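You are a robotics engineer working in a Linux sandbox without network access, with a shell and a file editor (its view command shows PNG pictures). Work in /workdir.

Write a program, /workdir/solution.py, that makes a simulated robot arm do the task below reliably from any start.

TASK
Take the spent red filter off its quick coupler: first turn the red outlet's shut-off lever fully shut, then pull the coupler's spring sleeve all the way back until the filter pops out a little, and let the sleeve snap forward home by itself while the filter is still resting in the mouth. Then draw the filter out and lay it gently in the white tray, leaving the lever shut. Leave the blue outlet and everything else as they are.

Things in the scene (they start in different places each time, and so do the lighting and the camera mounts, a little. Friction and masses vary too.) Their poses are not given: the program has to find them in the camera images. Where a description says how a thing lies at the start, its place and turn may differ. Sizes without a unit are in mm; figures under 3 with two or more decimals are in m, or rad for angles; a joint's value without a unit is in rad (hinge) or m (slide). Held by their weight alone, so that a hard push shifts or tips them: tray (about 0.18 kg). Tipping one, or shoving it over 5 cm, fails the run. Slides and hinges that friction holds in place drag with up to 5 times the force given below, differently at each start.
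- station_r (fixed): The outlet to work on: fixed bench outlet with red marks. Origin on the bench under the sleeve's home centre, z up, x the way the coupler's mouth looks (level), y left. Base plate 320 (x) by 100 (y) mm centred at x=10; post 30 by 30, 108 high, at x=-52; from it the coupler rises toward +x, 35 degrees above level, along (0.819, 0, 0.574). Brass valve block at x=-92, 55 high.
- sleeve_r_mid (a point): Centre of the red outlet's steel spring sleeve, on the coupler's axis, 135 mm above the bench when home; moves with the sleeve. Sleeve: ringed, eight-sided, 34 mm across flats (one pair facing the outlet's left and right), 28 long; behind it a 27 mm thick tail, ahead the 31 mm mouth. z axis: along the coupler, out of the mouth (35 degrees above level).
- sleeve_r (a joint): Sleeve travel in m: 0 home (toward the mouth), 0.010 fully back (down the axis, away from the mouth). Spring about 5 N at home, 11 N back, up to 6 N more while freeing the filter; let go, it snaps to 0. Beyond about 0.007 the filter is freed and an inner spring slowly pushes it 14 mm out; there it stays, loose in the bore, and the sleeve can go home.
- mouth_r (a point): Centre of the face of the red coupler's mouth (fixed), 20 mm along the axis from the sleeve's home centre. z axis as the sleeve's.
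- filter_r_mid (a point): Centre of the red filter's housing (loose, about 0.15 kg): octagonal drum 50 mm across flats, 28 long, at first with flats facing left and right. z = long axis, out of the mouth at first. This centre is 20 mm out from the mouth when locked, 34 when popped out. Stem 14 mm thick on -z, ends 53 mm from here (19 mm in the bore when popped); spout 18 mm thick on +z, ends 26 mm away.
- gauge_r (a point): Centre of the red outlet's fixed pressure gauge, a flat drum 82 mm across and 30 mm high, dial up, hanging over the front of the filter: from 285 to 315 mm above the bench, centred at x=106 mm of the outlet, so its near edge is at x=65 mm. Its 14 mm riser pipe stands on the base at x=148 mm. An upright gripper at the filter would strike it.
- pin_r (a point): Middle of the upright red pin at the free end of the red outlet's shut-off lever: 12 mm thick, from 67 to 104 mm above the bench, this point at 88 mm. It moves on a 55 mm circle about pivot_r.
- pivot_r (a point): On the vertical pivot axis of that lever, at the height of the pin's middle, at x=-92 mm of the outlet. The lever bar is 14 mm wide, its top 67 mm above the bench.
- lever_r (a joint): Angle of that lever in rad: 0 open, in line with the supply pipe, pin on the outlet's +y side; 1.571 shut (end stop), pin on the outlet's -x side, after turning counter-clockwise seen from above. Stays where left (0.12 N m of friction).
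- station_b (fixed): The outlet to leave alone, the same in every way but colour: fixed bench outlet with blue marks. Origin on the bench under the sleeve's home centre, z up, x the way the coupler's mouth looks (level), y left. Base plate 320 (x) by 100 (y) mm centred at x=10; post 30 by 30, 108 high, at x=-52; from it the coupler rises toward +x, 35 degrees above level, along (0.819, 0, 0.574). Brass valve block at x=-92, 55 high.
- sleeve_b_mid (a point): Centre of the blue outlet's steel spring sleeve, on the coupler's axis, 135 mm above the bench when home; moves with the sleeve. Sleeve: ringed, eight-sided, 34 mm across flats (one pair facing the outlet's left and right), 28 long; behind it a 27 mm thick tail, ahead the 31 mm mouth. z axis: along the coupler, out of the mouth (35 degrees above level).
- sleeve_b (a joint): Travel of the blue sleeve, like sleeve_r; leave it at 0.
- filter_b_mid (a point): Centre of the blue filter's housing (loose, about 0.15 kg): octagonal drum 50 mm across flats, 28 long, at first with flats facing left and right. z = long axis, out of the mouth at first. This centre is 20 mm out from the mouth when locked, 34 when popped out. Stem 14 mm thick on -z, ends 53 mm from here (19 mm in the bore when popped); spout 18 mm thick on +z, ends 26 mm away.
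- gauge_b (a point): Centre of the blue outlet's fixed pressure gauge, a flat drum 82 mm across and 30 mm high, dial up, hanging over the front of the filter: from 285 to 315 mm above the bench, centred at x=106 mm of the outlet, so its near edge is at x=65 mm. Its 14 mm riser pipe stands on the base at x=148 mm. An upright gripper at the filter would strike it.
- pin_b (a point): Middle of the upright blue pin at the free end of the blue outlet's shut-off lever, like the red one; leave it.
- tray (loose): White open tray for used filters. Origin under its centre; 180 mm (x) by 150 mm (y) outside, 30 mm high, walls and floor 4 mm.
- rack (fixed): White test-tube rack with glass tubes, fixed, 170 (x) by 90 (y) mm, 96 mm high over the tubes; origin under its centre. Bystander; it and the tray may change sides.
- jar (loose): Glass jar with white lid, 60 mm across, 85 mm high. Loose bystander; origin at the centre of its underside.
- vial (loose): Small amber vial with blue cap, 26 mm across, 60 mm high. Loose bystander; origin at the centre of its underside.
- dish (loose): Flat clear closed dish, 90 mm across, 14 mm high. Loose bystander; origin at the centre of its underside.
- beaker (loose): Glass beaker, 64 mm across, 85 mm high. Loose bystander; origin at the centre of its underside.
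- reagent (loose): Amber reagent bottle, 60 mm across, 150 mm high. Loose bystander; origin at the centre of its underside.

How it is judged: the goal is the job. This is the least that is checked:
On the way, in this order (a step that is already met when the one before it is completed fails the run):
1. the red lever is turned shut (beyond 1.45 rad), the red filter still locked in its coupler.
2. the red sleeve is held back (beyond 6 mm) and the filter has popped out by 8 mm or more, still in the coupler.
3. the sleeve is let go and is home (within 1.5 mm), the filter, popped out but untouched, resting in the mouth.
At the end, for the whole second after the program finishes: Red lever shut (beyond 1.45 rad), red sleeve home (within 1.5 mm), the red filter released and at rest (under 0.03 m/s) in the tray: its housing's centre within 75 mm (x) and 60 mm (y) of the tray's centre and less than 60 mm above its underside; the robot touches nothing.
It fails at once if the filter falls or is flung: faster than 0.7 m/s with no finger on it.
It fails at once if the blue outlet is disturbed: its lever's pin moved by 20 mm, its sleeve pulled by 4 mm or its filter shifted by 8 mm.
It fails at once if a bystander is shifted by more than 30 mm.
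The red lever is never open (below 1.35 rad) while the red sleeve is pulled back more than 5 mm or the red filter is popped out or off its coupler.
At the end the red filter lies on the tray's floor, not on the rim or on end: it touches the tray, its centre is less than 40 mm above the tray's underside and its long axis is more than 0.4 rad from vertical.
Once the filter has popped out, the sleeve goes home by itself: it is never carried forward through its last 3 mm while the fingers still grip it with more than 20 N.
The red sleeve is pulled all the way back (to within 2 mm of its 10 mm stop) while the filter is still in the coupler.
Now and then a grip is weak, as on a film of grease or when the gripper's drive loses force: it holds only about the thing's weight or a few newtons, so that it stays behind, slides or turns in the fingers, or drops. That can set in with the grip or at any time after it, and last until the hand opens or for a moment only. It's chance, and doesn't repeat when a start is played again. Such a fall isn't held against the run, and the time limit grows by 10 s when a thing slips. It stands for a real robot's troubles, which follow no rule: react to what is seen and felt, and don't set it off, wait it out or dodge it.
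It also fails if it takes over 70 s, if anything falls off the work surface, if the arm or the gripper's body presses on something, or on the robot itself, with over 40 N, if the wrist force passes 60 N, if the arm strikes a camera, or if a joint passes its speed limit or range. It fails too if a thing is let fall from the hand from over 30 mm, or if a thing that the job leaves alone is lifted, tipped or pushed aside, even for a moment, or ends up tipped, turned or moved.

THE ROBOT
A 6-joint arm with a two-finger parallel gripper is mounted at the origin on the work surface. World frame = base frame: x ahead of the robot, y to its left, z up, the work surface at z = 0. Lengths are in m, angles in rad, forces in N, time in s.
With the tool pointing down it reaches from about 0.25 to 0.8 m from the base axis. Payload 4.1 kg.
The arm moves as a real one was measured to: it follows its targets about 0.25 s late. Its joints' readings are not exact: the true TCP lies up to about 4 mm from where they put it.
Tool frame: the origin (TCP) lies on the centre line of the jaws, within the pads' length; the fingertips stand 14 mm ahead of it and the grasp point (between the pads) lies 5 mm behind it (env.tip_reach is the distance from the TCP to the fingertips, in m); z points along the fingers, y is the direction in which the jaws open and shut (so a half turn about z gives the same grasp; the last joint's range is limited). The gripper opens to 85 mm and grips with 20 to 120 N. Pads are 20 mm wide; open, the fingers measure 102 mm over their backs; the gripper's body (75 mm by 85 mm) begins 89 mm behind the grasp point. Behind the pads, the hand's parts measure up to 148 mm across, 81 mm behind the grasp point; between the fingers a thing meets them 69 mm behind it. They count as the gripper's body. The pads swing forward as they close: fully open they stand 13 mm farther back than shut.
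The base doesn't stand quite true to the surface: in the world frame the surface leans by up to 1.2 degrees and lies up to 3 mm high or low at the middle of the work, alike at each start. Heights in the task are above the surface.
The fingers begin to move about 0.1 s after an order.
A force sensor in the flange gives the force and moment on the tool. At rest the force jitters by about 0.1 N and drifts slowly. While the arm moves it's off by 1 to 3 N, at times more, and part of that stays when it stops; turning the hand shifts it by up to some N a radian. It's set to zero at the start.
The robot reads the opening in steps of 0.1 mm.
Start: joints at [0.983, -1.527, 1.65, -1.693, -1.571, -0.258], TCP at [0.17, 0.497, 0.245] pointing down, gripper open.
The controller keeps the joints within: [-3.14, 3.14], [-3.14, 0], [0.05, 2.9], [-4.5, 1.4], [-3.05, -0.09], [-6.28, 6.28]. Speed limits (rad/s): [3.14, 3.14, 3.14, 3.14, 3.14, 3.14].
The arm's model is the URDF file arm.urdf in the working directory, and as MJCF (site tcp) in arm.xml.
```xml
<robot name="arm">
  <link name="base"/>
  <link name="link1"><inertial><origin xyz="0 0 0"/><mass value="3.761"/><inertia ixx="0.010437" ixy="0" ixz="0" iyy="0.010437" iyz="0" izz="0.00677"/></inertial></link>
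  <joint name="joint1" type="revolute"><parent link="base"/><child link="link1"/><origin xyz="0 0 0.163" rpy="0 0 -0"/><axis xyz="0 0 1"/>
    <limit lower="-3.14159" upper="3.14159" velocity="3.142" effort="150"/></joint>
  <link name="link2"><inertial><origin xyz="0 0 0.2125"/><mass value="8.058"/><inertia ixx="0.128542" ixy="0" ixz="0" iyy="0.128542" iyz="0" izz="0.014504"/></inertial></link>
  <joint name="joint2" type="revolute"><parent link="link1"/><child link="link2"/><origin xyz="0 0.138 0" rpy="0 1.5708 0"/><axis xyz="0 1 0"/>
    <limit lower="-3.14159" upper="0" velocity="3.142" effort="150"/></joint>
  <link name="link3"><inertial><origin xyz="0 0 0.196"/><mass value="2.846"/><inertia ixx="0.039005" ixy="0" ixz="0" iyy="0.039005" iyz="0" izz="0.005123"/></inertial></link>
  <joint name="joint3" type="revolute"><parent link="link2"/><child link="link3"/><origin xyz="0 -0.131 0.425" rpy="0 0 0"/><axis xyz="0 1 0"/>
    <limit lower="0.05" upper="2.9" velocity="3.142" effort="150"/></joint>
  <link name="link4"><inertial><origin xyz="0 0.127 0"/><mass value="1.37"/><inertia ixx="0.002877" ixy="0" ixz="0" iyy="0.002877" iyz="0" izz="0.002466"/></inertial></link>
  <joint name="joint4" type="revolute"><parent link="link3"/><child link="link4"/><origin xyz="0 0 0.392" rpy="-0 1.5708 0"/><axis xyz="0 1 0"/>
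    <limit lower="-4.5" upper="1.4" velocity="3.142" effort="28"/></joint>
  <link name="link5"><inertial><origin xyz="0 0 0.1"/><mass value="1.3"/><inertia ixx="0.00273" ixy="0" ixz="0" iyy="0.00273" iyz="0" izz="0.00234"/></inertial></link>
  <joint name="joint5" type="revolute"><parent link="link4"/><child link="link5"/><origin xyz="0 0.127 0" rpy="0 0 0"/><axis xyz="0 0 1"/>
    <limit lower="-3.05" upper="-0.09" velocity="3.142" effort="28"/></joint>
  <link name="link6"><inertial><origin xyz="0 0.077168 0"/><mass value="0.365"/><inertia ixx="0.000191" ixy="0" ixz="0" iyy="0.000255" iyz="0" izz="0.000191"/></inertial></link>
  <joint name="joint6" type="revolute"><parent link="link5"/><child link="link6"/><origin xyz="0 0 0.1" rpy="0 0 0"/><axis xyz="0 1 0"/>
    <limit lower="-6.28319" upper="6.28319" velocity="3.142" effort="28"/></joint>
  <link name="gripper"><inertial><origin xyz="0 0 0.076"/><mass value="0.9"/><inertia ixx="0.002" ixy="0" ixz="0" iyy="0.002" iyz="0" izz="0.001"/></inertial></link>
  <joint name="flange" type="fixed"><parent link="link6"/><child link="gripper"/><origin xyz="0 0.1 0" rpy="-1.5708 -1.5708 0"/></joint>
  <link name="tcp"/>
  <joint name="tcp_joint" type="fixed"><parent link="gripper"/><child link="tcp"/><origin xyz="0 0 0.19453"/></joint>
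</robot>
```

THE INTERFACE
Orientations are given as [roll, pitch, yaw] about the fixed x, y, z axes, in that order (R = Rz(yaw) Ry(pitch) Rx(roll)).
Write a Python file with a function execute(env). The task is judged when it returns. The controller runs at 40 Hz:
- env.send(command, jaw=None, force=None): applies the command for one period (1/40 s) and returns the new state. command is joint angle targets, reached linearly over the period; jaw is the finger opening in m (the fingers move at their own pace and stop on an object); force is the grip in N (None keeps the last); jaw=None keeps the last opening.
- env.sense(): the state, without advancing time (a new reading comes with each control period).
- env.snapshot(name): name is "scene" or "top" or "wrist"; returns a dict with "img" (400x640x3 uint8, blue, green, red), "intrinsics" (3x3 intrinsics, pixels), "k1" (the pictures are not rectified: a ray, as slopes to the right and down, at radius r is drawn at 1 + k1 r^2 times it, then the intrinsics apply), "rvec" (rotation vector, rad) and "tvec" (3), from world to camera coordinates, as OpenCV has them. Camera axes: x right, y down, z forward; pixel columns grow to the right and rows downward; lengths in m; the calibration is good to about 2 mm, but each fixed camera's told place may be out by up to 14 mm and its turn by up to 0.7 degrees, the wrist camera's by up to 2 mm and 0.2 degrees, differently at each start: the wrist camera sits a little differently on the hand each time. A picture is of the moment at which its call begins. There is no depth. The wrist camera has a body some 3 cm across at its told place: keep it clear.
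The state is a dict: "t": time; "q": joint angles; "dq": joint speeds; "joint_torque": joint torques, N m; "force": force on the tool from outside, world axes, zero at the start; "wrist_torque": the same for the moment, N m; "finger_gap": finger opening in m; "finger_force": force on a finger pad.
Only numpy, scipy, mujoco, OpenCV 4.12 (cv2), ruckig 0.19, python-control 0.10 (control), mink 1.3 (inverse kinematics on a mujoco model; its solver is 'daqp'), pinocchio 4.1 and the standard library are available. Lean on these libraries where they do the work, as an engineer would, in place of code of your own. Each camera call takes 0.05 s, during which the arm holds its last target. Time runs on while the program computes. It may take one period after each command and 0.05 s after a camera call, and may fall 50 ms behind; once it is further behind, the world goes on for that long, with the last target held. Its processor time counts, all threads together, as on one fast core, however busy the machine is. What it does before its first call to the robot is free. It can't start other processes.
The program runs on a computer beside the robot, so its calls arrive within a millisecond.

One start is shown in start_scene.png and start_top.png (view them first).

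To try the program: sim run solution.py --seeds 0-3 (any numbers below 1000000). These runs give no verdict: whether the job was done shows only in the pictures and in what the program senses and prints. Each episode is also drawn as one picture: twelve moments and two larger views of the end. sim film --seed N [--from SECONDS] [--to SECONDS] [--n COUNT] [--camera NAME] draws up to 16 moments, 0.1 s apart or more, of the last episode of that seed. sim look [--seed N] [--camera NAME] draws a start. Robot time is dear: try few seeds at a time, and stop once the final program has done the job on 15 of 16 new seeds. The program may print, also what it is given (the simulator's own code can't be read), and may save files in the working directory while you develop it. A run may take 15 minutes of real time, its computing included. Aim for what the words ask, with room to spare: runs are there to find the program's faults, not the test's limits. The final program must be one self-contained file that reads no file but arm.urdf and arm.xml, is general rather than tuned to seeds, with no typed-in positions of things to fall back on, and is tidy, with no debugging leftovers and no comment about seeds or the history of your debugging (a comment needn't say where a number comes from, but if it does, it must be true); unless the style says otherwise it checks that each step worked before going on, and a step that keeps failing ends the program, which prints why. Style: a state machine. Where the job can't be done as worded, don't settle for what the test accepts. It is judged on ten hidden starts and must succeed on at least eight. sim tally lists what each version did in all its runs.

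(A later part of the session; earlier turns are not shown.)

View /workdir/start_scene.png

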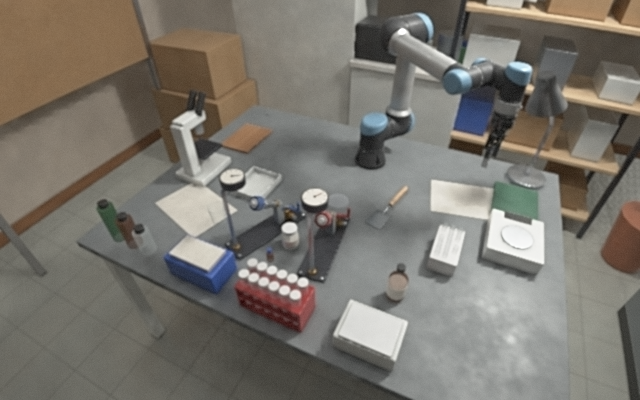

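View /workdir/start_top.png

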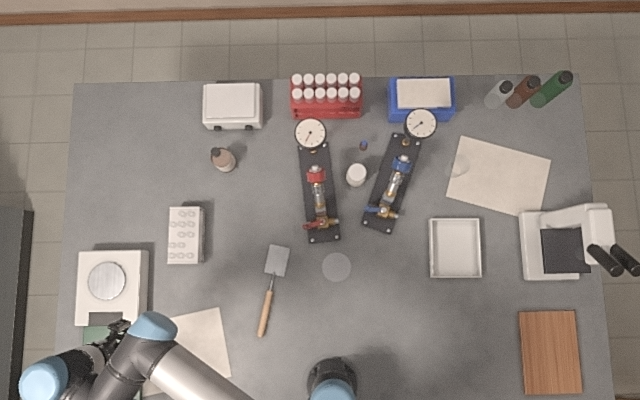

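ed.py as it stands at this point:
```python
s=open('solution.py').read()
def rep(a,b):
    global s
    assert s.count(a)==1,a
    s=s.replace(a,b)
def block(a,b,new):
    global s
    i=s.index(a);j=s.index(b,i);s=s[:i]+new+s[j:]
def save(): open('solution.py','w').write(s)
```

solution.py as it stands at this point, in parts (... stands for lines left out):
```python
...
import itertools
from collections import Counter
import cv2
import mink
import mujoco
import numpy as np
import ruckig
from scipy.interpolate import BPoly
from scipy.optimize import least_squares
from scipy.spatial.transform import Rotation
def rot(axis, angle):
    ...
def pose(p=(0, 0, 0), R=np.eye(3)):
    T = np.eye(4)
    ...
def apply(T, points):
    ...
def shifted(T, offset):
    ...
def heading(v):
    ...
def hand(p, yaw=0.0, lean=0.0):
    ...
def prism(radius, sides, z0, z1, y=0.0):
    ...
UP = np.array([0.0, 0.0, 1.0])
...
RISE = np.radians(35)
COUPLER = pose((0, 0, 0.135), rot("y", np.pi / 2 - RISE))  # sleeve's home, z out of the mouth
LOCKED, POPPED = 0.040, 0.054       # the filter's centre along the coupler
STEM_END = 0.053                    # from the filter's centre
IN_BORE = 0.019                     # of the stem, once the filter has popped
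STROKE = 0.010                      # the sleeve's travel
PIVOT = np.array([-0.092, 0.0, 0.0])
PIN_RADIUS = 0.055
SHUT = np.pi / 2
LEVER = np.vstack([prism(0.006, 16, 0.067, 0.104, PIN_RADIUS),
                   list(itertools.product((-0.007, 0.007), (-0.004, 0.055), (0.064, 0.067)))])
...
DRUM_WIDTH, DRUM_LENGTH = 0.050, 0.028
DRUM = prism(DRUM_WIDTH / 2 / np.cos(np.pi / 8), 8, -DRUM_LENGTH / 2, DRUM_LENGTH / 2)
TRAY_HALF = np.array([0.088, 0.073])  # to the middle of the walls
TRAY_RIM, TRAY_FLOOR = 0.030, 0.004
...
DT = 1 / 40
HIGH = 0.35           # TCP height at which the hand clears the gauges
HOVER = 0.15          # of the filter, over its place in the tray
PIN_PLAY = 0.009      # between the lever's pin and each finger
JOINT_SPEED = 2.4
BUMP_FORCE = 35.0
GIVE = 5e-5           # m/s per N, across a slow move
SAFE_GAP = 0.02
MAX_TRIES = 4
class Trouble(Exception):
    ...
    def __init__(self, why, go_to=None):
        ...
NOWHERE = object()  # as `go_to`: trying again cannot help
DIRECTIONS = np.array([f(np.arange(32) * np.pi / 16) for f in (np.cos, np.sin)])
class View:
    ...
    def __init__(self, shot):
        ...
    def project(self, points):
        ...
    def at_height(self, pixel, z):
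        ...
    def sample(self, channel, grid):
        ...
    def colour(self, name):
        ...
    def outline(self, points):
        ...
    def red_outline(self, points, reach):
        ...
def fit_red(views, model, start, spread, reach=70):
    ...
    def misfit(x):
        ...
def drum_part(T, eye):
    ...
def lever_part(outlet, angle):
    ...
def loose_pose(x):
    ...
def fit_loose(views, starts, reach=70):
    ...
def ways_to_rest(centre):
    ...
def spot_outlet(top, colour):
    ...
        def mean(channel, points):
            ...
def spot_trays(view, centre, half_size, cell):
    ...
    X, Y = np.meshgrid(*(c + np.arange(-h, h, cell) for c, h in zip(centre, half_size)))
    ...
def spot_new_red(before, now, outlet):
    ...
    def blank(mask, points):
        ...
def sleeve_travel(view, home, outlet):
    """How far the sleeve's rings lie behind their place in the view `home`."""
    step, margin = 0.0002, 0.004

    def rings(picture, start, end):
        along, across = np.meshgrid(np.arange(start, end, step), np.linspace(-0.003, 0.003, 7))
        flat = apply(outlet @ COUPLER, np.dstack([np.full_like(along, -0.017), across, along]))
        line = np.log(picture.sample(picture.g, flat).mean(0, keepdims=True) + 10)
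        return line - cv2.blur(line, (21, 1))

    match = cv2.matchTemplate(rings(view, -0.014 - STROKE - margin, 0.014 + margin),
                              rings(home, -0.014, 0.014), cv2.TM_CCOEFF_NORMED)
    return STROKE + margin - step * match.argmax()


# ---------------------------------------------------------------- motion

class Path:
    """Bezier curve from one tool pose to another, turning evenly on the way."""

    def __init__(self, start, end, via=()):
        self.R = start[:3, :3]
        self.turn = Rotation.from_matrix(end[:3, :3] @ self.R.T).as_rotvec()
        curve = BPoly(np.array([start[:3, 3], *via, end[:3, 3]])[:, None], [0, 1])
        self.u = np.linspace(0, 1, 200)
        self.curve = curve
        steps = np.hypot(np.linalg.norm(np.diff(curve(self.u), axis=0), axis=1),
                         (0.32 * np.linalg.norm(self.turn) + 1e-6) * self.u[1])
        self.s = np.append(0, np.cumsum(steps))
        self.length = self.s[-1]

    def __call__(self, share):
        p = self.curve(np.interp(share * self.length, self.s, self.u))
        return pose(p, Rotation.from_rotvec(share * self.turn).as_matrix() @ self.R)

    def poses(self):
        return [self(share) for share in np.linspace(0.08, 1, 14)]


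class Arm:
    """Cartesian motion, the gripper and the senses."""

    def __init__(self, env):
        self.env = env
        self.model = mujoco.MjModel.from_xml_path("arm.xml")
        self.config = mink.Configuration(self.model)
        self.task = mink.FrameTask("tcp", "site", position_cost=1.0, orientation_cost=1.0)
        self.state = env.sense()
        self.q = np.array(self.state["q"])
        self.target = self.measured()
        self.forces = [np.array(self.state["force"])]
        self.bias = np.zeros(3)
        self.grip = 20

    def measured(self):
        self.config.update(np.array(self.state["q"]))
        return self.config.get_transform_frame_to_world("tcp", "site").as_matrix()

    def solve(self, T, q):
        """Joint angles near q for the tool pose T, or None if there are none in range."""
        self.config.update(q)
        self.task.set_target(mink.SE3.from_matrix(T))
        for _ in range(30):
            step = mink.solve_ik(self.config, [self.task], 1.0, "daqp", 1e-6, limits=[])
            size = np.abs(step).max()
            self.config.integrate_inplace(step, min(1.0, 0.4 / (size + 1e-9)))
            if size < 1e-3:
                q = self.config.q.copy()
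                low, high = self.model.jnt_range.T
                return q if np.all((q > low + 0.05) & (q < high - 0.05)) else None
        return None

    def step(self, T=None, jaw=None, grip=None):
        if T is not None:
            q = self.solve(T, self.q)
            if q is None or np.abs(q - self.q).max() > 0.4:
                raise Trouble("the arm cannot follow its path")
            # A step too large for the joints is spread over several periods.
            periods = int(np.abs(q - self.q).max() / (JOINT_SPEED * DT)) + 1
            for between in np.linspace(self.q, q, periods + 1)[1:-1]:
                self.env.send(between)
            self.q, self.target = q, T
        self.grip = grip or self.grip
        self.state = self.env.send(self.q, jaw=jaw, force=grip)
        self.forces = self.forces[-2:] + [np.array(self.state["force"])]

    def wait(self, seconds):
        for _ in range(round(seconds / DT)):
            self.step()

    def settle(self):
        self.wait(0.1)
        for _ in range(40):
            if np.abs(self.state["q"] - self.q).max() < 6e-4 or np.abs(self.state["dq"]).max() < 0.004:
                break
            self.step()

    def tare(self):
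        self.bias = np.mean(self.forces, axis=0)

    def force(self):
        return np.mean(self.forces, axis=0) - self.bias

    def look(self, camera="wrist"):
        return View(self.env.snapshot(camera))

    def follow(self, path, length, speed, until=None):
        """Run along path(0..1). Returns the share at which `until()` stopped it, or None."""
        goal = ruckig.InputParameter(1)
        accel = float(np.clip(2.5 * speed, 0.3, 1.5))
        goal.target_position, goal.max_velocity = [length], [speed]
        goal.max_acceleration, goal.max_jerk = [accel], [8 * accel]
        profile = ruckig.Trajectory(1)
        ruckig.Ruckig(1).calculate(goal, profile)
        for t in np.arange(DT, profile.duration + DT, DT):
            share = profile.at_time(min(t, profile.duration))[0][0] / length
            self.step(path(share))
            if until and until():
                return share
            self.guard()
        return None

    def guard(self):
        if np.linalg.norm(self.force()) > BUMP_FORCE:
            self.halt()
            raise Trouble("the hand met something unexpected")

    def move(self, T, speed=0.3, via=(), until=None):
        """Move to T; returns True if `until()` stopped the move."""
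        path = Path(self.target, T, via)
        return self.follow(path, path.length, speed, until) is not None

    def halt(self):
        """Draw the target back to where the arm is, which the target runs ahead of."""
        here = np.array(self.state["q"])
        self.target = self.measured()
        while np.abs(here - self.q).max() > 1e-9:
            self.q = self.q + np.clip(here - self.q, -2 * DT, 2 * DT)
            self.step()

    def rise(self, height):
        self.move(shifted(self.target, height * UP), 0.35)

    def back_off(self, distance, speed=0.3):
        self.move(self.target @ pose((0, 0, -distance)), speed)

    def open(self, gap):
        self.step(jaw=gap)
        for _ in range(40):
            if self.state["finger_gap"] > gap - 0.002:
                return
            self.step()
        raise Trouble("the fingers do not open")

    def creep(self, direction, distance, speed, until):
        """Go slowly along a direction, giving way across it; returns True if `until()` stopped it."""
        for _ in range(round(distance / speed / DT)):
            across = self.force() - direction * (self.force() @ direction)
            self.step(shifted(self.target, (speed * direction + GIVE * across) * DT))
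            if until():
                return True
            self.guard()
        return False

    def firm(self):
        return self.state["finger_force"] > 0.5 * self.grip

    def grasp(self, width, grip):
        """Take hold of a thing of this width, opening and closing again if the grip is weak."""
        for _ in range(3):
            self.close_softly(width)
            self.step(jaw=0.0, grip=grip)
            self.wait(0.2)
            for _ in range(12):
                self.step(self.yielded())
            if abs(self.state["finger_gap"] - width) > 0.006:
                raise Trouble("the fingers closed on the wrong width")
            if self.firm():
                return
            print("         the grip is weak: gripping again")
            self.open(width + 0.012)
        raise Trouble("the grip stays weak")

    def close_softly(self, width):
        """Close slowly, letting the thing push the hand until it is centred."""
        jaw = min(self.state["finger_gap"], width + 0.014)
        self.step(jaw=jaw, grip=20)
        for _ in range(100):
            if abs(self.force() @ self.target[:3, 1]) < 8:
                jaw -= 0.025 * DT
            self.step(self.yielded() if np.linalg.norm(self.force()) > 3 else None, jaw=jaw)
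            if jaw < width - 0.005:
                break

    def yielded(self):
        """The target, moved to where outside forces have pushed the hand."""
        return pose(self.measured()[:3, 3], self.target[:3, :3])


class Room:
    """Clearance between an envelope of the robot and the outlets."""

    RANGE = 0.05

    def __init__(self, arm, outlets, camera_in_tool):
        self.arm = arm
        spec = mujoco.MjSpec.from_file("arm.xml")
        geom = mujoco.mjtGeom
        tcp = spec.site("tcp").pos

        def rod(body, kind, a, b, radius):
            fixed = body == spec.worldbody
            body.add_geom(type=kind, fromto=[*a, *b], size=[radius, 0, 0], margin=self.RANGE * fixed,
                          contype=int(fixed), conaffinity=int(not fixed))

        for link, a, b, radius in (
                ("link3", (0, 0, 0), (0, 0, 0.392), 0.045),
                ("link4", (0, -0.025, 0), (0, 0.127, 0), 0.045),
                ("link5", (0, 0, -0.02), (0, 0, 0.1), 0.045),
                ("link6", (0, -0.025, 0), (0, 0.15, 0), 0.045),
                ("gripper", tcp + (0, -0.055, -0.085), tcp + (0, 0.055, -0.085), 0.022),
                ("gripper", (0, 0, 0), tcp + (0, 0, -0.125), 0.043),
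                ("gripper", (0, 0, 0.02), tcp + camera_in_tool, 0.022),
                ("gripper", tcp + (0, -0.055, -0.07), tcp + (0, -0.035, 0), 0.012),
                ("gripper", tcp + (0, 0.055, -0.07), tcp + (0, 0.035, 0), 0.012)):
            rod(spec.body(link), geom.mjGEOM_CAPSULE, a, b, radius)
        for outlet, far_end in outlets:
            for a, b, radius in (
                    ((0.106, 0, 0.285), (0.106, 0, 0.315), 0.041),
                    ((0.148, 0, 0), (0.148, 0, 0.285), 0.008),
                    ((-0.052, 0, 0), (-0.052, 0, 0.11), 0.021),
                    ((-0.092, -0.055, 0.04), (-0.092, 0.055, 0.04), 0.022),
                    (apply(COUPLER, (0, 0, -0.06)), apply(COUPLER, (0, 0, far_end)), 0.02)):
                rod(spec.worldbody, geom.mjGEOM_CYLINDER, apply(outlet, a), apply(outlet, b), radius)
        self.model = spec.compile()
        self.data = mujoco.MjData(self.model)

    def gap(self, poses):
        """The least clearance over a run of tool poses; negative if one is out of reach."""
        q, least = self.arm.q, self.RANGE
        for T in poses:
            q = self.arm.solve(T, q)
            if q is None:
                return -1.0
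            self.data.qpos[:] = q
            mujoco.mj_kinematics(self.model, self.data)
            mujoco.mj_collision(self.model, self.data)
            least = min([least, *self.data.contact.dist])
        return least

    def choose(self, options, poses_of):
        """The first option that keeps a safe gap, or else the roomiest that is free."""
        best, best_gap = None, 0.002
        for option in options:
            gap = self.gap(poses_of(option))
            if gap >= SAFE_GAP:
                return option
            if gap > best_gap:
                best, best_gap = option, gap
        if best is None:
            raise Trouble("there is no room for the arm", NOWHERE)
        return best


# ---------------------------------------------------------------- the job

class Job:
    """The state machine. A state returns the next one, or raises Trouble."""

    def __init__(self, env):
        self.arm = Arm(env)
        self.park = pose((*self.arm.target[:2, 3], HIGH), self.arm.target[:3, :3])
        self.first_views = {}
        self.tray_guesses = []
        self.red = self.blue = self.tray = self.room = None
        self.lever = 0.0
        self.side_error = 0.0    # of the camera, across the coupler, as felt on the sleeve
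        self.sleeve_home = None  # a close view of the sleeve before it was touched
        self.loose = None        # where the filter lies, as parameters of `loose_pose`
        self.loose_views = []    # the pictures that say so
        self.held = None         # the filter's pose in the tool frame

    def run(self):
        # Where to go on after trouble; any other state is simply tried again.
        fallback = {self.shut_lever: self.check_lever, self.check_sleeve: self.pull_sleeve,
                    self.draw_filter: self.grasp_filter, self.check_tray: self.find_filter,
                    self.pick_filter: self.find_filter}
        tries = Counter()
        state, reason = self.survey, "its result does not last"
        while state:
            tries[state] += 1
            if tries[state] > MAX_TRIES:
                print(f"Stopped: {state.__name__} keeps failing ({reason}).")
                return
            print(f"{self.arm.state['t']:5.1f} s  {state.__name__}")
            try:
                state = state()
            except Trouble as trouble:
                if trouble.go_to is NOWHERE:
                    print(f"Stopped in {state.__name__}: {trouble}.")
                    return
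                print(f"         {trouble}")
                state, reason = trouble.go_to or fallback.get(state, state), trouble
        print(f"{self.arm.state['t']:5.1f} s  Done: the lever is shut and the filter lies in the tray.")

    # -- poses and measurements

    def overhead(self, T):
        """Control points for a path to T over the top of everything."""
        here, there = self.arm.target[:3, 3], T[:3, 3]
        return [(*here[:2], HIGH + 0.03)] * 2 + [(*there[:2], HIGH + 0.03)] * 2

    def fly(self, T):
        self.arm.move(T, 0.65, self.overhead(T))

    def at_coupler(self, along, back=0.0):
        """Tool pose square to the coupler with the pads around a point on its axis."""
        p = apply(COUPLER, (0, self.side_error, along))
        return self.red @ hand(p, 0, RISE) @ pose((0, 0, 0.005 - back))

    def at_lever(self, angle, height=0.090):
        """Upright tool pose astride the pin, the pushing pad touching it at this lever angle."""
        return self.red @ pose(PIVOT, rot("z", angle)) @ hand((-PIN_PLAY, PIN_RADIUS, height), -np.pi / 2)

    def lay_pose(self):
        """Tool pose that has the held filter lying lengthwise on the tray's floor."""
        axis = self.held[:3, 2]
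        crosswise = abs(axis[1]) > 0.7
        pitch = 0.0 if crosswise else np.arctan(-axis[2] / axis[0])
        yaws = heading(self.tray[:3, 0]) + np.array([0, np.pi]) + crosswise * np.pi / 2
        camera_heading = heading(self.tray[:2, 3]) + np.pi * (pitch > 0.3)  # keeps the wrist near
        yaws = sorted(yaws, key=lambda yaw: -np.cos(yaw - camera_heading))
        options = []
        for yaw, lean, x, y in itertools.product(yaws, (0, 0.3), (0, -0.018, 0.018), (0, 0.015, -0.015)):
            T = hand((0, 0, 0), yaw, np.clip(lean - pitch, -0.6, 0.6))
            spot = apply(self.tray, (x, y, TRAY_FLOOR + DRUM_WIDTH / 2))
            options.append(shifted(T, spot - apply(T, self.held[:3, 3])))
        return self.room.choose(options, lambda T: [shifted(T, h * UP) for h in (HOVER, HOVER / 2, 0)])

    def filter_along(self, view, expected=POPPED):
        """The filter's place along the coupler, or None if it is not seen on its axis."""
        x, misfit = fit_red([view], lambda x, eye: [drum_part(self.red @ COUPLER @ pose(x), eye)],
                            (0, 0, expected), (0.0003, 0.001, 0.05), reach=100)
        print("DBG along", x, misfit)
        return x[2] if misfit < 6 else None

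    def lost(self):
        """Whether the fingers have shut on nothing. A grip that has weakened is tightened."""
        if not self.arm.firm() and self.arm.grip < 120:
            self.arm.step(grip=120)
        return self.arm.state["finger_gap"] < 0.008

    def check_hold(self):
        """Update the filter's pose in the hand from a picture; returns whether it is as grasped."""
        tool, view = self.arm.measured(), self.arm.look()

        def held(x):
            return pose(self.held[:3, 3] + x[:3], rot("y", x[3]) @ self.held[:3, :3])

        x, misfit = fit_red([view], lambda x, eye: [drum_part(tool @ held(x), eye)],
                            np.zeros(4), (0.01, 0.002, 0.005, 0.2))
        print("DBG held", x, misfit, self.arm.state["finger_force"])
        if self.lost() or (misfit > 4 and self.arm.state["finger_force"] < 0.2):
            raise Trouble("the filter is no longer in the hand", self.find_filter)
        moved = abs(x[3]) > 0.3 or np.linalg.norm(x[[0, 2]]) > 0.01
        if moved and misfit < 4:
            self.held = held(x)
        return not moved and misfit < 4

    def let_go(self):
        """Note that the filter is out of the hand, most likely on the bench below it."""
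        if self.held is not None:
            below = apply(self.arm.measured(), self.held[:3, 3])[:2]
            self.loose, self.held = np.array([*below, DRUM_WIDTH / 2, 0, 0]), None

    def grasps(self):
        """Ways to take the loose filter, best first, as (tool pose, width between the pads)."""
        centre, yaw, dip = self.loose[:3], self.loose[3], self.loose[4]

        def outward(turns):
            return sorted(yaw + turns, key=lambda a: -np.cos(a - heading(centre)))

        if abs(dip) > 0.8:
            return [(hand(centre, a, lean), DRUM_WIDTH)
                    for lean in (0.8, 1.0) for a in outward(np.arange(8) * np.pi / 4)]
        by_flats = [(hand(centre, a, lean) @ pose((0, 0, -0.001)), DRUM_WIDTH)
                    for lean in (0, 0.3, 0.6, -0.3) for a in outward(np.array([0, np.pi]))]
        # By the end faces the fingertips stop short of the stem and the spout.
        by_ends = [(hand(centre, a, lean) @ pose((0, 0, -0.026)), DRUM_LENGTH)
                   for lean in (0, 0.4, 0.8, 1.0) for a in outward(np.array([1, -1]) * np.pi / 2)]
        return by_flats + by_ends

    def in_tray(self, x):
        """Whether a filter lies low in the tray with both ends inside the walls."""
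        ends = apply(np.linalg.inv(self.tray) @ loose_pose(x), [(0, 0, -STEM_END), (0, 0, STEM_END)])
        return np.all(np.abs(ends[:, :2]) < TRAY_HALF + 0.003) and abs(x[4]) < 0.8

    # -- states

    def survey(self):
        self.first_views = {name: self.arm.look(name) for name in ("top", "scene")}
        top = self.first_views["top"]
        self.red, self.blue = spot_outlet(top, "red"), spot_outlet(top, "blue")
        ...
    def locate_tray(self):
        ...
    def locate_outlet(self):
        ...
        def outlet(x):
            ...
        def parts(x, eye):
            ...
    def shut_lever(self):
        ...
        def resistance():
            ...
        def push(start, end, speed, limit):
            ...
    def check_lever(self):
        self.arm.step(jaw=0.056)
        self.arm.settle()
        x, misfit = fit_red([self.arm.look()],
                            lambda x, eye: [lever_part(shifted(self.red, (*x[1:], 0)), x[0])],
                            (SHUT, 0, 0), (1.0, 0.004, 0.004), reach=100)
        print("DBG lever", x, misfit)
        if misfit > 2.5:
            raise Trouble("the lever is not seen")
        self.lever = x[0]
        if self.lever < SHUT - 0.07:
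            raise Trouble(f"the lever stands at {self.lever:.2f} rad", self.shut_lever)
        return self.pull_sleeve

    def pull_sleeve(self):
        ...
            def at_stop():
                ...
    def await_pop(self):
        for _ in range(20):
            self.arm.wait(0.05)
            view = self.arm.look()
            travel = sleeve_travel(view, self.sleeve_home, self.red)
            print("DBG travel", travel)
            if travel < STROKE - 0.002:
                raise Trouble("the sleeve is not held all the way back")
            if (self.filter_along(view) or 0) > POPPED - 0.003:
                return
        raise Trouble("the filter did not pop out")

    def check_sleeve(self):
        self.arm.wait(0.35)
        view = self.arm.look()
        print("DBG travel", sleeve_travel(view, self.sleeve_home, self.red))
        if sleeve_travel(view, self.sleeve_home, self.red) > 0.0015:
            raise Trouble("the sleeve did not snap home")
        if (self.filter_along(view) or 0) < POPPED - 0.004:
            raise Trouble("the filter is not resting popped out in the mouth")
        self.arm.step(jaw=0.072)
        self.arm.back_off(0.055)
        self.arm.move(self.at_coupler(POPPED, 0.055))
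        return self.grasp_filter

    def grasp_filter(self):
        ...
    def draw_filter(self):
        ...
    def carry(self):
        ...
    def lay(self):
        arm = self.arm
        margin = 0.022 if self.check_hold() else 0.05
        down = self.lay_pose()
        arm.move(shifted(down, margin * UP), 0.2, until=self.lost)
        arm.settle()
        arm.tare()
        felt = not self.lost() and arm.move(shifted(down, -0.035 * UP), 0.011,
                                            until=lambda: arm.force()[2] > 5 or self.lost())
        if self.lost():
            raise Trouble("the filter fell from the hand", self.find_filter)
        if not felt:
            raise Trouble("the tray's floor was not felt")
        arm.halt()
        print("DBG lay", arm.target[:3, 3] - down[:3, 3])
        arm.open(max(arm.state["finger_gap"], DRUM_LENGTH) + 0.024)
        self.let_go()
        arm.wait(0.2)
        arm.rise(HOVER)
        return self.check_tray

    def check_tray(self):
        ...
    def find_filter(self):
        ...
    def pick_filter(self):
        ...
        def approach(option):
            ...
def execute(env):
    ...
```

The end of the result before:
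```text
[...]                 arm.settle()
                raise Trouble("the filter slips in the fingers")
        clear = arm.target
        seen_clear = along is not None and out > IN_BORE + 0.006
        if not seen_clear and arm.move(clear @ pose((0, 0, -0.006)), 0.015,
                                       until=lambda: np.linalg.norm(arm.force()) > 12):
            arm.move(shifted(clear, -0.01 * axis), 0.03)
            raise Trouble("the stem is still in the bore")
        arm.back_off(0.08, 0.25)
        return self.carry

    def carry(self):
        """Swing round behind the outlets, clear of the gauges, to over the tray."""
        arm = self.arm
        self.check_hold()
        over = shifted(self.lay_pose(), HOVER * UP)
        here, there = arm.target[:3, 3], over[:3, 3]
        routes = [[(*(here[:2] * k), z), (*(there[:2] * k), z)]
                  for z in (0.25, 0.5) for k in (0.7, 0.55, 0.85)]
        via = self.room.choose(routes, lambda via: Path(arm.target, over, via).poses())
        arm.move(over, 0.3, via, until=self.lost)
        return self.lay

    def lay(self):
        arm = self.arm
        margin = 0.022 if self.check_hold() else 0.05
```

```bash
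cd /workdir; cp solution.py solution_dbg.py; grep -v DBG solution_dbg.py > solution.py; python3 - <<'E'
from ed import *
rep("self.lever < SHUT - 0.07","self.lever < SHUT - 0.04")
rep('''        arm.open(max(arm.state["finger_gap"], DRUM_LENGTH) + 0.024)''','''        arm.open(arm.state["finger_gap"] + 0.024)''')
save()
E
python3 -m pyflakes solution.py 2>&1 | head; awk 'length>110' solution.py; sed -n 1,440p solution.py; sed -n '/def lay(self/,$p' solution.py
```

```text
"""Shut the red outlet, free its filter from the quick coupler and lay it in the tray.

The top camera gives rough places, the wrist camera exact ones, and the force sensor
finds the end stops and the tray's floor. `Job` is the state machine: every state
checks its own result and returns the next state.

Poses are 4x4 matrices, in the world frame unless named otherwise. Units: m, rad, N, s.
"""
import itertools
from collections import Counter

import cv2
import mink
import mujoco
import numpy as np
import ruckig
from scipy.interpolate import BPoly
from scipy.optimize import least_squares
from scipy.spatial.transform import Rotation


# ---------------------------------------------------------------- geometry

def rot(axis, angle):
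    return Rotation.from_euler(axis, angle).as_matrix()


def pose(p=(0, 0, 0), R=np.eye(3)):
    T = np.eye(4)
    T[:3, :3], T[:3, 3] = R, p
    return T


def apply(T, points):
    return np.asarray(points) @ T[:3, :3].T + T[:3, 3]


def shifted(T, offset):
    return pose(T[:3, 3] + offset, T[:3, :3])


def heading(v):
    return np.arctan2(v[1], v[0])


def hand(p, yaw=0.0, lean=0.0):
    """Tool pose with level jaws: camera toward `yaw`, wrist leaning back by `lean`."""
    return pose(p, rot("z", yaw) @ rot("y", -lean) @ np.diag([1.0, -1.0, -1.0]))


def prism(radius, sides, z0, z1, y=0.0):
    angles = (np.arange(sides) + 0.5) * 2 * np.pi / sides
    return np.array([[radius * np.cos(a), y + radius * np.sin(a), z]
                     for a in angles for z in (z0, z1)])


UP = np.array([0.0, 0.0, 1.0])

# The outlet, in its own frame.
RISE = np.radians(35)
COUPLER = pose((0, 0, 0.135), rot("y", np.pi / 2 - RISE))  # sleeve's home, z out of the mouth
LOCKED, POPPED = 0.040, 0.054       # the filter's centre along the coupler
STEM_END = 0.053                    # from the filter's centre
IN_BORE = 0.019                     # of the stem, once the filter has popped
STROKE = 0.010                      # the sleeve's travel
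PIVOT = np.array([-0.092, 0.0, 0.0])
PIN_RADIUS = 0.055
SHUT = np.pi / 2
LEVER = np.vstack([prism(0.006, 16, 0.067, 0.104, PIN_RADIUS),
                   list(itertools.product((-0.007, 0.007), (-0.004, 0.055), (0.064, 0.067)))])

# The filter's housing, and the tray.
DRUM_WIDTH, DRUM_LENGTH = 0.050, 0.028
DRUM = prism(DRUM_WIDTH / 2 / np.cos(np.pi / 8), 8, -DRUM_LENGTH / 2, DRUM_LENGTH / 2)
TRAY_HALF = np.array([0.088, 0.073])  # to the middle of the walls
TRAY_RIM, TRAY_FLOOR = 0.030, 0.004

# The robot's work.
DT = 1 / 40
HIGH = 0.35           # TCP height at which the hand clears the gauges
HOVER = 0.15          # of the filter, over its place in the tray
PIN_PLAY = 0.009      # between the lever's pin and each finger
JOINT_SPEED = 2.4
BUMP_FORCE = 35.0
GIVE = 5e-5           # m/s per N, across a slow move
SAFE_GAP = 0.02
MAX_TRIES = 4


class Trouble(Exception):
    """A step did not work: why, and optionally the state to go on from."""

    def __init__(self, why, go_to=None):
        super().__init__(why)
        self.go_to = go_to


NOWHERE = object()  # as `go_to`: trying again cannot help


# ---------------------------------------------------------------- vision

DIRECTIONS = np.array([f(np.arange(32) * np.pi / 16) for f in (np.cos, np.sin)])


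class View:
    """A picture with its camera model."""

    def __init__(self, shot):
        self.img = shot["img"]
        self.K = np.array(shot["intrinsics"], float)
        self.k1 = shot["k1"]
        self.R = cv2.Rodrigues(np.array(shot["rvec"], float))[0]
        self.t = np.ravel(shot["tvec"])
        self.eye = -self.R.T @ self.t
        self.b, self.g, self.r = cv2.split(self.img.astype(np.float32))

    def project(self, points):
        c = np.asarray(points) @ self.R.T + self.t
        n = c[..., :2] / c[..., 2:]
        n = n * (1 + self.k1 * np.minimum((n * n).sum(-1, keepdims=True), 2))
        return n * np.diag(self.K)[:2] + self.K[:2, 2]

    def at_height(self, pixel, z):
        n = cv2.undistortPoints(np.array([[pixel]], float), self.K, np.array([self.k1, 0, 0, 0]))
        ray = np.append(n, 1) @ self.R
        return self.eye + ray * (z - self.eye[2]) / ray[2]

    def sample(self, channel, grid):
        """Values of a picture-sized array at a 2-D grid of world points."""
        return cv2.remap(channel, self.project(grid).astype(np.float32), None, cv2.INTER_LINEAR)

    def colour(self, name):
        """How much of a colour each pixel has: in grey levels, and for its brightness."""
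        if name == "red":
            amount = self.r - self.g - np.maximum(self.g - self.b, 0)
        else:
            amount = self.b - self.r
        return amount, amount / (cv2.max(self.r, self.b) + 25)

    def outline(self, points):
        """Convex outline of projected points: its extent along each of DIRECTIONS."""
        return (self.project(points) @ DIRECTIONS).max(0)

    def red_outline(self, points, reach):
        """Outline of the red patch most like the model's, within `reach` pixels, or None."""
        expected = self.outline(points)
        amount, share = self.colour("red")
        mask = cv2.morphologyEx((share > 0.2).astype(np.uint8), cv2.MORPH_OPEN, np.ones((3, 3)))
        _, labels, stats, _ = cv2.connectedComponentsWithStats(mask)
        patches = []
        for i in np.flatnonzero(stats[1:, 4] > 60) + 1:
            x, y, w, h = stats[i, :4]
            box = np.s_[y:y + h, x:x + w]
            inside = labels[box] == i
            patch = inside & (amount[box] > 0.5 * np.median(amount[box][inside]))
            found = ((np.argwhere(patch)[:, ::-1] + (x, y)) @ DIRECTIONS).max(0) + 0.3
            if np.max(found - expected) < 2 * reach:
                patches.append(found)
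        best, best_cost = None, np.inf
        # Glare or a finger can cut a patch in two, so pairs are tried as well.
        for a, b in itertools.combinations_with_replacement(patches, 2):
            found = np.maximum(a, b)
            miss = found - expected
            opposite = np.roll(miss, len(miss) // 2)
            offset = np.abs(miss - opposite).max() / 2
            cost = 0.5 * offset + 2 * np.abs(miss + opposite).mean() + 8 * (a is not b)
            if offset < reach and cost < best_cost:
                best, best_cost = found, cost
        return best


def fit_red(views, model, start, spread, reach=70):
    """Fit `model(x, eye)`, a list of red convex parts, to the views.

    A part is a pair of point sets, and its red patch should have an outline between
    theirs. `spread` is how far x may be expected to lie from `start`. Returns x and the
    typical misfit in pixels, which is infinite if a part is not seen.
    """
    start = np.array(start, float)
    seen = [[view.red_outline(least, reach) for least, _ in model(start, view.eye)] for view in views]
    if any(found is None for parts in seen for found in parts):
        return start, np.inf

    def misfit(x):
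        return np.arcsinh(np.concatenate([
            found - np.clip(found, view.outline(least), view.outline(most))
            for view, parts in zip(views, seen)
            for (least, most), found in zip(model(x, view.eye), parts)]))

    x = least_squares(lambda x: np.append(misfit(x), 2 * (x - start) / spread),
                      start, x_scale=spread, max_nfev=25, ftol=1e-4).x
    return x, np.sinh(np.abs(misfit(x)).mean())


def drum_part(T, eye):
    """The housing at pose T: the flats that face the eye, and all of it (grazed faces look pale)."""
    sight = T[:3, :3].T @ (eye - T[:3, 3])
    sideways = np.linalg.norm(sight[:2])
    facing = DRUM[:, :2] @ sight[:2] > -0.002 * sideways
    return apply(T, DRUM[facing | (abs(sight[2]) > sideways)]), apply(T, DRUM)


def lever_part(outlet, angle):
    corners = apply(outlet @ pose(PIVOT, rot("z", angle)), LEVER)
    return corners, corners


def loose_pose(x):
    """Pose of a loose filter from its centre, and the heading and dip of its axis."""
    return pose(x[:3], rot("z", x[3]) @ rot("y", np.pi / 2 + x[4]))


def fit_loose(views, starts, reach=70):
    """The best fit of a loose filter (see `loose_pose`) from several starts, with its misfit."""
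    fits = [fit_red(views, lambda x, eye: [drum_part(loose_pose(x), eye)], start,
                    (0.05, 0.05, 0.01, 2.0, 0.15), reach) for start in starts]
    return min(fits, key=lambda fit: fit[1])


def ways_to_rest(centre):
    """Starts for `fit_loose`: lying at three headings, and standing on end."""
    return [(*centre, yaw, 0) for yaw in (0, np.pi / 3, -np.pi / 3)] + [(*centre, 0, np.pi / 2)]


def spot_outlet(top, colour):
    """Rough outlet pose: a coloured drum between a lever and a dial, over a dark plate."""
    share = cv2.GaussianBlur(top.colour(colour)[1], (0, 0), 1)
    share -= np.median(share)
    bright = cv2.GaussianBlur(top.g, (0, 0), 1) / 160
    drum = apply(COUPLER, (0, 0, LOCKED))
    lever = [PIVOT + (-0.2 * y, y, 0.07) for y in (0.02, 0.035, 0.05)]
    plate = list(itertools.product((-0.125, -0.05, 0, 0.05, 0.1), (-0.038, 0.038), (0.008,)))
    dial = prism(0.02, 8, 0.315, 0.315) + (0.106, 0, 0)
    turns = rot("z", np.radians(np.arange(-180, 180, 2)))
    mask = cv2.morphologyEx((share > 0.18).astype(np.uint8), cv2.MORPH_CLOSE, np.ones((7, 7)))
    _, _, stats, centres = cv2.connectedComponentsWithStats(mask)
    best, best_score = None, 0.4
    for pixel in centres[(stats[:, 4] > 50) & (stats[:, 4] < 700)]:
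        centre = top.at_height(pixel, drum[2])

        def mean(channel, points):
            return top.sample(channel, centre + (points - drum) @ turns.transpose(0, 2, 1)).mean(1)

        score = (2 * mean(share, lever) - 3 * mean(np.maximum(share, 0), plate)
                 + mean(bright, dial) - mean(bright, plate))
        if score.max() > best_score:
            R = turns[score.argmax()]
            best, best_score = pose(centre - R @ drum, R), score.max()
    if best is None:
        raise Trouble(f"the top camera shows no {colour} outlet")
    return best


def spot_trays(view, centre, half_size, cell):
    """Likely tray poses in a region as (score, pose), best first.

    The picture is redrawn as a plan at the rim's height and searched, turn by turn,
    for four thin lines, brighter than what lies outside them, around a smooth bright floor.
    """
    X, Y = np.meshgrid(*(c + np.arange(-h, h, cell) for c, h in zip(centre, half_size)))
    white = np.log(cv2.min(view.b, view.r) + 10)
    plan = view.sample(white, np.dstack([X, Y, np.full_like(X, TRAY_RIM)]))
    plan = cv2.GaussianBlur(plan, (0, 0), 0.7) - np.median(plan)
    size = int(np.hypot(*plan.shape))
    nx, ny = np.round(TRAY_HALF / cell).astype(int)
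    k = round(0.007 / cell)
    floor = (int(1.3 * nx), int(1.3 * ny))
    found = []
    for degrees in range(0, 180, 3):
        middle = np.array(plan.shape[::-1]) / 2
        M = cv2.getRotationMatrix2D(tuple(middle), degrees, 1)
        M[:, 2] += size / 2 - middle
        turned = cv2.warpAffine(plan, M, (size, size))
        sides = []
        for axis, n, along, across in ((1, nx, (1, 2 * ny - 5), (1, 3)),
                                       (0, ny, (2 * nx - 5, 1), (3, 1))):
            steps = [turned - np.roll(turned, way * k, axis) for way in (1, -1)]
            ridge = np.clip(cv2.min(*steps), -0.02, 0.08)
            for way, step in zip((1, -1), steps):
                line = cv2.blur(ridge + np.clip(step / 2, -0.02, 0.08), along) / 2
                sides.append(np.roll(cv2.dilate(line, np.ones(across)), way * n, axis))
        rough = cv2.blur(np.abs(turned - cv2.blur(turned, (7, 7))), floor)
        dark = np.maximum(0.2 - cv2.blur(turned, floor), 0)
        score = (sum(sides) + np.minimum.reduce(sides)) / 5 - rough - 0.1 * dark
        _, peak, _, where = cv2.minMaxLoc(score)
        xy = cv2.invertAffineTransform(M) @ (*where, 1) * cell + (X[0, 0], Y[0, 0])
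        found.append((peak, pose((*xy, 0), rot("z", np.radians(degrees)))))
    distinct = []
    for peak, T in sorted(found, key=lambda f: -f[0]):
        if all(np.linalg.norm(T[:2, 3] - other[:2, 3]) > 0.06 for _, other in distinct):
            distinct.append((peak, T))
    return distinct


def spot_new_red(before, now, outlet):
    """Where a fixed camera shows a red patch, other than the lever, that was not there at first."""
    def blank(mask, points):
        outline = cv2.convexHull(now.project(points).astype(np.int32))
        cv2.fillConvexPoly(mask, outline, 0)
        cv2.polylines(mask, [outline], True, 0, thickness=14)

    old = cv2.dilate((before.colour("red")[1] > 0.2).astype(np.uint8), np.ones((3, 3)))
    blank(old, apply(outlet @ COUPLER @ pose((0, 0, LOCKED)), DRUM))
    new = ((now.colour("red")[1] > 0.22) & (old == 0)).astype(np.uint8)
    blank(new, lever_part(outlet, SHUT)[0])
    new = cv2.morphologyEx(new, cv2.MORPH_OPEN, np.ones((2, 2)))
    _, _, stats, centres = cv2.connectedComponentsWithStats(new)
    if len(stats) < 2 or stats[1:, 4].max() < 25:
        return None
    return now.at_height(centres[1 + stats[1:, 4].argmax()], DRUM_WIDTH / 2)


def sleeve_travel(view, home, outlet):
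    """How far the sleeve's rings lie behind their place in the view `home`."""
    step, margin = 0.0002, 0.004

    def rings(picture, start, end):
        along, across = np.meshgrid(np.arange(start, end, step), np.linspace(-0.003, 0.003, 7))
        flat = apply(outlet @ COUPLER, np.dstack([np.full_like(along, -0.017), across, along]))
        line = np.log(picture.sample(picture.g, flat).mean(0, keepdims=True) + 10)
        return line - cv2.blur(line, (21, 1))

    match = cv2.matchTemplate(rings(view, -0.014 - STROKE - margin, 0.014 + margin),
                              rings(home, -0.014, 0.014), cv2.TM_CCOEFF_NORMED)
    return STROKE + margin - step * match.argmax()


# ---------------------------------------------------------------- motion

class Path:
    """Bezier curve from one tool pose to another, turning evenly on the way."""

    def __init__(self, start, end, via=()):
        self.R = start[:3, :3]
        self.turn = Rotation.from_matrix(end[:3, :3] @ self.R.T).as_rotvec()
        curve = BPoly(np.array([start[:3, 3], *via, end[:3, 3]])[:, None], [0, 1])
        self.u = np.linspace(0, 1, 200)
        self.curve = curve
        steps = np.hypot(np.linalg.norm(np.diff(curve(self.u), axis=0), axis=1),
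                         (0.32 * np.linalg.norm(self.turn) + 1e-6) * self.u[1])
        self.s = np.append(0, np.cumsum(steps))
        self.length = self.s[-1]

    def __call__(self, share):
        p = self.curve(np.interp(share * self.length, self.s, self.u))
        return pose(p, Rotation.from_rotvec(share * self.turn).as_matrix() @ self.R)

    def poses(self):
        return [self(share) for share in np.linspace(0.08, 1, 14)]


class Arm:
    """Cartesian motion, the gripper and the senses."""

    def __init__(self, env):
        self.env = env
        self.model = mujoco.MjModel.from_xml_path("arm.xml")
        self.config = mink.Configuration(self.model)
        self.task = mink.FrameTask("tcp", "site", position_cost=1.0, orientation_cost=1.0)
        self.state = env.sense()
        self.q = np.array(self.state["q"])
        self.target = self.measured()
        self.forces = [np.array(self.state["force"])]
        self.bias = np.zeros(3)
        self.grip = 20

    def measured(self):
        self.config.update(np.array(self.state["q"]))
        return self.config.get_transform_frame_to_world("tcp", "site").as_matrix()

    def solve(self, T, q):
        """Joint angles near q for the tool pose T, or None if there are none in range."""
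        self.config.update(q)
        self.task.set_target(mink.SE3.from_matrix(T))
        for _ in range(30):
            step = mink.solve_ik(self.config, [self.task], 1.0, "daqp", 1e-6, limits=[])
            size = np.abs(step).max()
            self.config.integrate_inplace(step, min(1.0, 0.4 / (size + 1e-9)))
            if size < 1e-3:
                q = self.config.q.copy()
                low, high = self.model.jnt_range.T
                return q if np.all((q > low + 0.05) & (q < high - 0.05)) else None
        return None

    def step(self, T=None, jaw=None, grip=None):
        if T is not None:
            q = self.solve(T, self.q)
            if q is None or np.abs(q - self.q).max() > 0.4:
                raise Trouble("the arm cannot follow its path")
            # A step too large for the joints is spread over several periods.
            periods = int(np.abs(q - self.q).max() / (JOINT_SPEED * DT)) + 1
            for between in np.linspace(self.q, q, periods + 1)[1:-1]:
                self.env.send(between)
            self.q, self.target = q, T
        self.grip = grip or self.grip
        self.state = self.env.send(self.q, jaw=jaw, force=grip)
        self.forces = self.forces[-2:] + [np.array(self.state["force"])]

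    def wait(self, seconds):
        for _ in range(round(seconds / DT)):
            self.step()

    def settle(self):
        self.wait(0.1)
        for _ in range(40):
            if np.abs(self.state["q"] - self.q).max() < 6e-4 or np.abs(self.state["dq"]).max() < 0.004:
                break
            self.step()

    def tare(self):
        self.bias = np.mean(self.forces, axis=0)

    def force(self):
        return np.mean(self.forces, axis=0) - self.bias

    def look(self, camera="wrist"):
        return View(self.env.snapshot(camera))

    def follow(self, path, length, speed, until=None):
        """Run along path(0..1). Returns the share at which `until()` stopped it, or None."""
        goal = ruckig.InputParameter(1)
        accel = float(np.clip(2.5 * speed, 0.3, 1.5))
        goal.target_position, goal.max_velocity = [length], [speed]
        goal.max_acceleration, goal.max_jerk = [accel], [8 * accel]
        profile = ruckig.Trajectory(1)
        ruckig.Ruckig(1).calculate(goal, profile)
        for t in np.arange(DT, profile.duration + DT, DT):
            share = profile.at_time(min(t, profile.duration))[0][0] / length
            self.step(path(share))
            if until and until():
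                return share
            self.guard()
        return None

    def guard(self):
        if np.linalg.norm(self.force()) > BUMP_FORCE:
            self.halt()
            raise Trouble("the hand met something unexpected")

    def lay(self):
        arm = self.arm
        margin = 0.022 if self.check_hold() else 0.05
        down = self.lay_pose()
        arm.move(shifted(down, margin * UP), 0.2, until=self.lost)
        arm.settle()
        arm.tare()
        felt = not self.lost() and arm.move(shifted(down, -0.035 * UP), 0.011,
                                            until=lambda: arm.force()[2] > 5 or self.lost())
        if self.lost():
            raise Trouble("the filter fell from the hand", self.find_filter)
        if not felt:
            raise Trouble("the tray's floor was not felt")
        arm.halt()
        arm.open(arm.state["finger_gap"] + 0.024)
        self.let_go()
        arm.wait(0.2)
        arm.rise(HOVER)
        return self.check_tray

    def check_tray(self):
        self.arm.settle()
        x, misfit = fit_loose([self.arm.look()], ways_to_rest(self.loose[:3]), reach=100)
        if misfit > 2 or not self.in_tray(x):
            raise Trouble("the filter is not seen lying well in the tray")
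        return None

    def find_filter(self):
        """Find a lost filter: roughly with the arm out of the way, then from three sides."""
        arm = self.arm
        self.let_go()
        arm.open(0.074)
        if arm.target[2, 3] < HIGH - 0.01:
            arm.back_off(max(0.06, 0.22 - arm.target[2, 3]))
            arm.rise(max(HIGH - arm.target[2, 3], 0))
        self.fly(self.park)
        spots = (spot_new_red(before, arm.look(name), self.red) for name, before in self.first_views.items())
        spot = next((p for p in spots if p is not None), self.loose[:3])
        views = []
        for y in (0.18, 0, -0.18):
            self.fly(pose((*spot[:2], 0), rot("z", heading(spot))) @ hand((-0.09, y, HIGH), 0, 0.15))
            arm.settle()
            views.append(arm.look())
        # Something may hide it from one side, so the two pictures that agree best are kept.
        fits = [(*fit_loose(pair, ways_to_rest(spot), reach=50), pair)
                for pair in itertools.combinations(views, 2)]
        x, misfit, pair = min(fits, key=lambda fit: fit[1])
        if misfit > 2:
            raise Trouble("the cameras do not show the filter")
        self.loose, self.loose_views = x, list(pair)
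        return None if self.in_tray(x) else self.pick_filter

    def pick_filter(self):
        arm = self.arm

        def approach(option):
            line = [option[0] @ pose((0, 0, -back)) for back in (0.18, 0.135, 0.09, 0.045, 0)]
            return Path(arm.target, line[0], self.overhead(line[0])).poses() + line

        grasp, width = self.room.choose(self.grasps(), approach)
        arm.step(jaw=width + 0.024)
        self.fly(grasp @ pose((0, 0, -0.18)))
        arm.move(grasp @ pose((0, 0, -0.06)), 0.2)
        arm.settle()
        x, misfit = fit_loose(self.loose_views + [arm.look()], [self.loose])
        if misfit < 2:
            grasp, self.loose = shifted(grasp, (x[:3] - self.loose[:3]) * (1, 1, 0)), x
        arm.tare()
        if arm.move(grasp, 0.04, until=lambda: np.linalg.norm(arm.force()) > 8):
            arm.halt()
            raise Trouble("something is in the fingers' way")
        arm.settle()
        arm.grasp(width, 60)
        self.held = np.linalg.inv(grasp) @ loose_pose(self.loose)
        arm.move(shifted(arm.target, 0.008 * UP), 0.05)
        arm.back_off(0.18, 0.2)
        arm.rise(max(0.24 - arm.target[2, 3], 0))
        return self.carry


def execute(env):
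    cv2.setNumThreads(1)
    Job(env).run()
```

```bash
cd /workdir; cat > t8.py <<'E'
import pickle,glob
from solution import *
for f in sorted(glob.glob('d/r_*.pk')):
    D=pickle.load(open(f,'rb'));v=View(D['shots'][-1][2])
    x,m=fit_loose([v],ways_to_rest((*D['tray'][:2,3],.025)),150)
    if m>2: continue
    o=[]
    for s in (1,-1):
        a,c=np.meshgrid(s*np.linspace(.036,.048,8),np.linspace(-.012,.012,17))
        g=v.sample(v.g,apply(loose_pose(x),np.dstack([0*a,c,a])));o.append(round(float(g.std()/g.mean()),3))
    print(f,round(m,2),o)
E
python3 t8.py
```

```text
d/r_2038.pk 0.21 [0.018, 0.197]
d/r_2194.pk 0.31 [0.025, 0.198]
d/r_4378.pk 0.23 [0.284, 0.013]
d/r_6474.pk 0.31 [0.032, 0.228]
d/r_6956.pk 0.12 [0.068, 0.166]
d/r_7395.pk 0.47 [0.047, 0.15]
d/r_7575.pk 0.31 [0.035, 0.187]
```

```bash
cd /workdir; python3 - <<'E'
from ed import *
block("    def in_tray","    # -- states",'''    def in_tray(self, x, view):
        """Whether a loose filter lies on the tray's floor, its stem not on the rim."""
        T = loose_pose(x)

        def inside(along):
            end = apply(np.linalg.inv(self.tray) @ T, (0, 0, along))
            return np.all(np.abs(end[:2]) < TRAY_HALF + 0.003)

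        stems = [side for side in (1, -1) if inside(side * STEM_END)]
        return abs(x[4]) < 0.8 and inside(0) and any(shows_stem(view, T, side) for side in stems)

''')
rep("def spot_outlet",'''def shows_stem(view, T, side):
    """Whether the steel stem stands out from a plain ground at one end of a filter at pose T."""
    along, across = np.meshgrid(side * np.linspace(0.036, 0.048, 8), np.linspace(-0.012, 0.012, 17))
    grey = view.sample(view.g, apply(T, np.dstack([np.zeros_like(along), across, along])))
    return grey.std() > 0.08 * grey.mean()


def spot_outlet''')
rep("        stems = [side for side in (1, -1) if inside(side * STEM_END)]\n        return abs(x[4]) < 0.8 and inside(0) and any(shows_stem(view, T, side) for side in stems)",
"        fitting = [side for side in (1, -1) if inside(side * STEM_END)]\n        stem_inside = len(fitting) == 2 or any(shows_stem(view, T, side) for side in fitting)\n        return abs(x[4]) < 0.8 and inside(0) and stem_inside")
rep("        x, misfit = fit_loose([self.arm.look()], ways","        view = self.arm.look()\n        x, misfit = fit_loose([view], ways")
rep("not self.in_tray(x):","not self.in_tray(x, view):")
rep("if self.in_tray(x) else","if self.in_tray(x, views[1]) else")
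rep("        spot = next((p for p in spots if p is not None), self.loose[:3])","        last_known = self.red[:3, 3] + DRUM_WIDTH / 2 * UP if self.loose is None else self.loose[:3]\n        spot = next((p for p in spots if p is not None), last_known)")
rep('''        self.img = shot["img"]\n''','')
rep("self.img.astype",'shot["img"].astype')
rep('''        curve = BPoly(np.array([start[:3, 3], *via, end[:3, 3]])[:, None], [0, 1])
        self.u = np.linspace(0, 1, 200)
        self.curve = curve
        steps = np.hypot(np.linalg.norm(np.diff(curve(self.u)''','''        self.curve = BPoly(np.array([start[:3, 3], *via, end[:3, 3]])[:, None], [0, 1])
        self.u = np.linspace(0, 1, 200)
        # Turning counts toward the length, so that one speed limits both.
        steps = np.hypot(np.linalg.norm(np.diff(self.curve(self.u)''')
save()
E
sim run solution.py --seeds 100-103
```

```text
seed 100: ran (38.69 s, 0.84 s of it while the program computed)
  peaks (forces smoothed over 0.04 s; joint_speed as a share of its limit): {'wrist_N': 24.81, 'joint_speed': 0.44}
  printed:
      0.0 s  survey
      0.0 s  locate_tray
      2.7 s  locate_outlet
      7.5 s  shut_lever
     14.6 s  check_lever
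     15.2 s  pull_sleeve
     21.7 s  check_sleeve
     23.5 s  grasp_filter
     26.3 s  draw_filter
     29.4 s  carry
     31.8 s  lay
     36.7 s  check_tray
     37.3 s  Done: the lever is shut and the filter lies in the tray.
seed 101: ran (41.08 s, 0.71 s of it while the program computed)
  peaks (forces smoothed over 0.04 s; joint_speed as a share of its limit): {'wrist_N': 26.13, 'joint_speed': 0.59}
  printed:
      0.0 s  survey
      0.0 s  locate_tray
      4.1 s  locate_outlet
      8.7 s  shut_lever
     16.0 s  check_lever
     16.7 s  pull_sleeve
     23.0 s  check_sleeve
     24.8 s  grasp_filter
     27.6 s  draw_filter
     30.8 s  carry
     33.0 s  lay
     39.1 s  check_tray
     39.7 s  Done: the lever is shut and the filter lies in the tray.
seed 102: ran (42.02 s, 0.89 s of it while the program computed)
  peaks (forces smoothed over 0.04 s; joint_speed as a share of its limit): {'wrist_N': 25.97, 'joint_speed': 0.56}
  printed:
      0.0 s  survey
      0.0 s  locate_tray
      4.1 s  locate_outlet
      9.1 s  shut_lever
     16.4 s  check_lever
     17.0 s  pull_sleeve
     23.3 s  check_sleeve
     25.2 s  grasp_filter
     28.0 s  draw_filter
     31.1 s  carry
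     33.9 s  lay
     40.1 s  check_tray
     40.7 s  Done: the lever is shut and the filter lies in the tray.
seed 103: ran (42.98 s, 0.57 s of it while the program computed)
  peaks (forces smoothed over 0.04 s; joint_speed as a share of its limit): {'wrist_N': 26.15, 'joint_speed': 0.51}
  printed:
      0.0 s  survey
      0.0 s  locate_tray
      2.4 s  locate_outlet
      7.4 s  shut_lever
     14.9 s  check_lever
     15.6 s  pull_sleeve
     21.8 s  check_sleeve
     23.7 s  grasp_filter
     26.5 s  draw_filter
     29.7 s  carry
     32.6 s  lay
     41.0 s  check_tray
     41.6 s  Done: the lever is shut and the filter lies in the tray.
seed 100 drawn, picture: /workdir/pics/film_26_100.png
seed 101 drawn, picture: /workdir/pics/film_26_101.png
seed 102 drawn, picture: /workdir/pics/film_26_102.png
seed 103 drawn, picture: /workdir/pics/film_26_103.png
4 run
```

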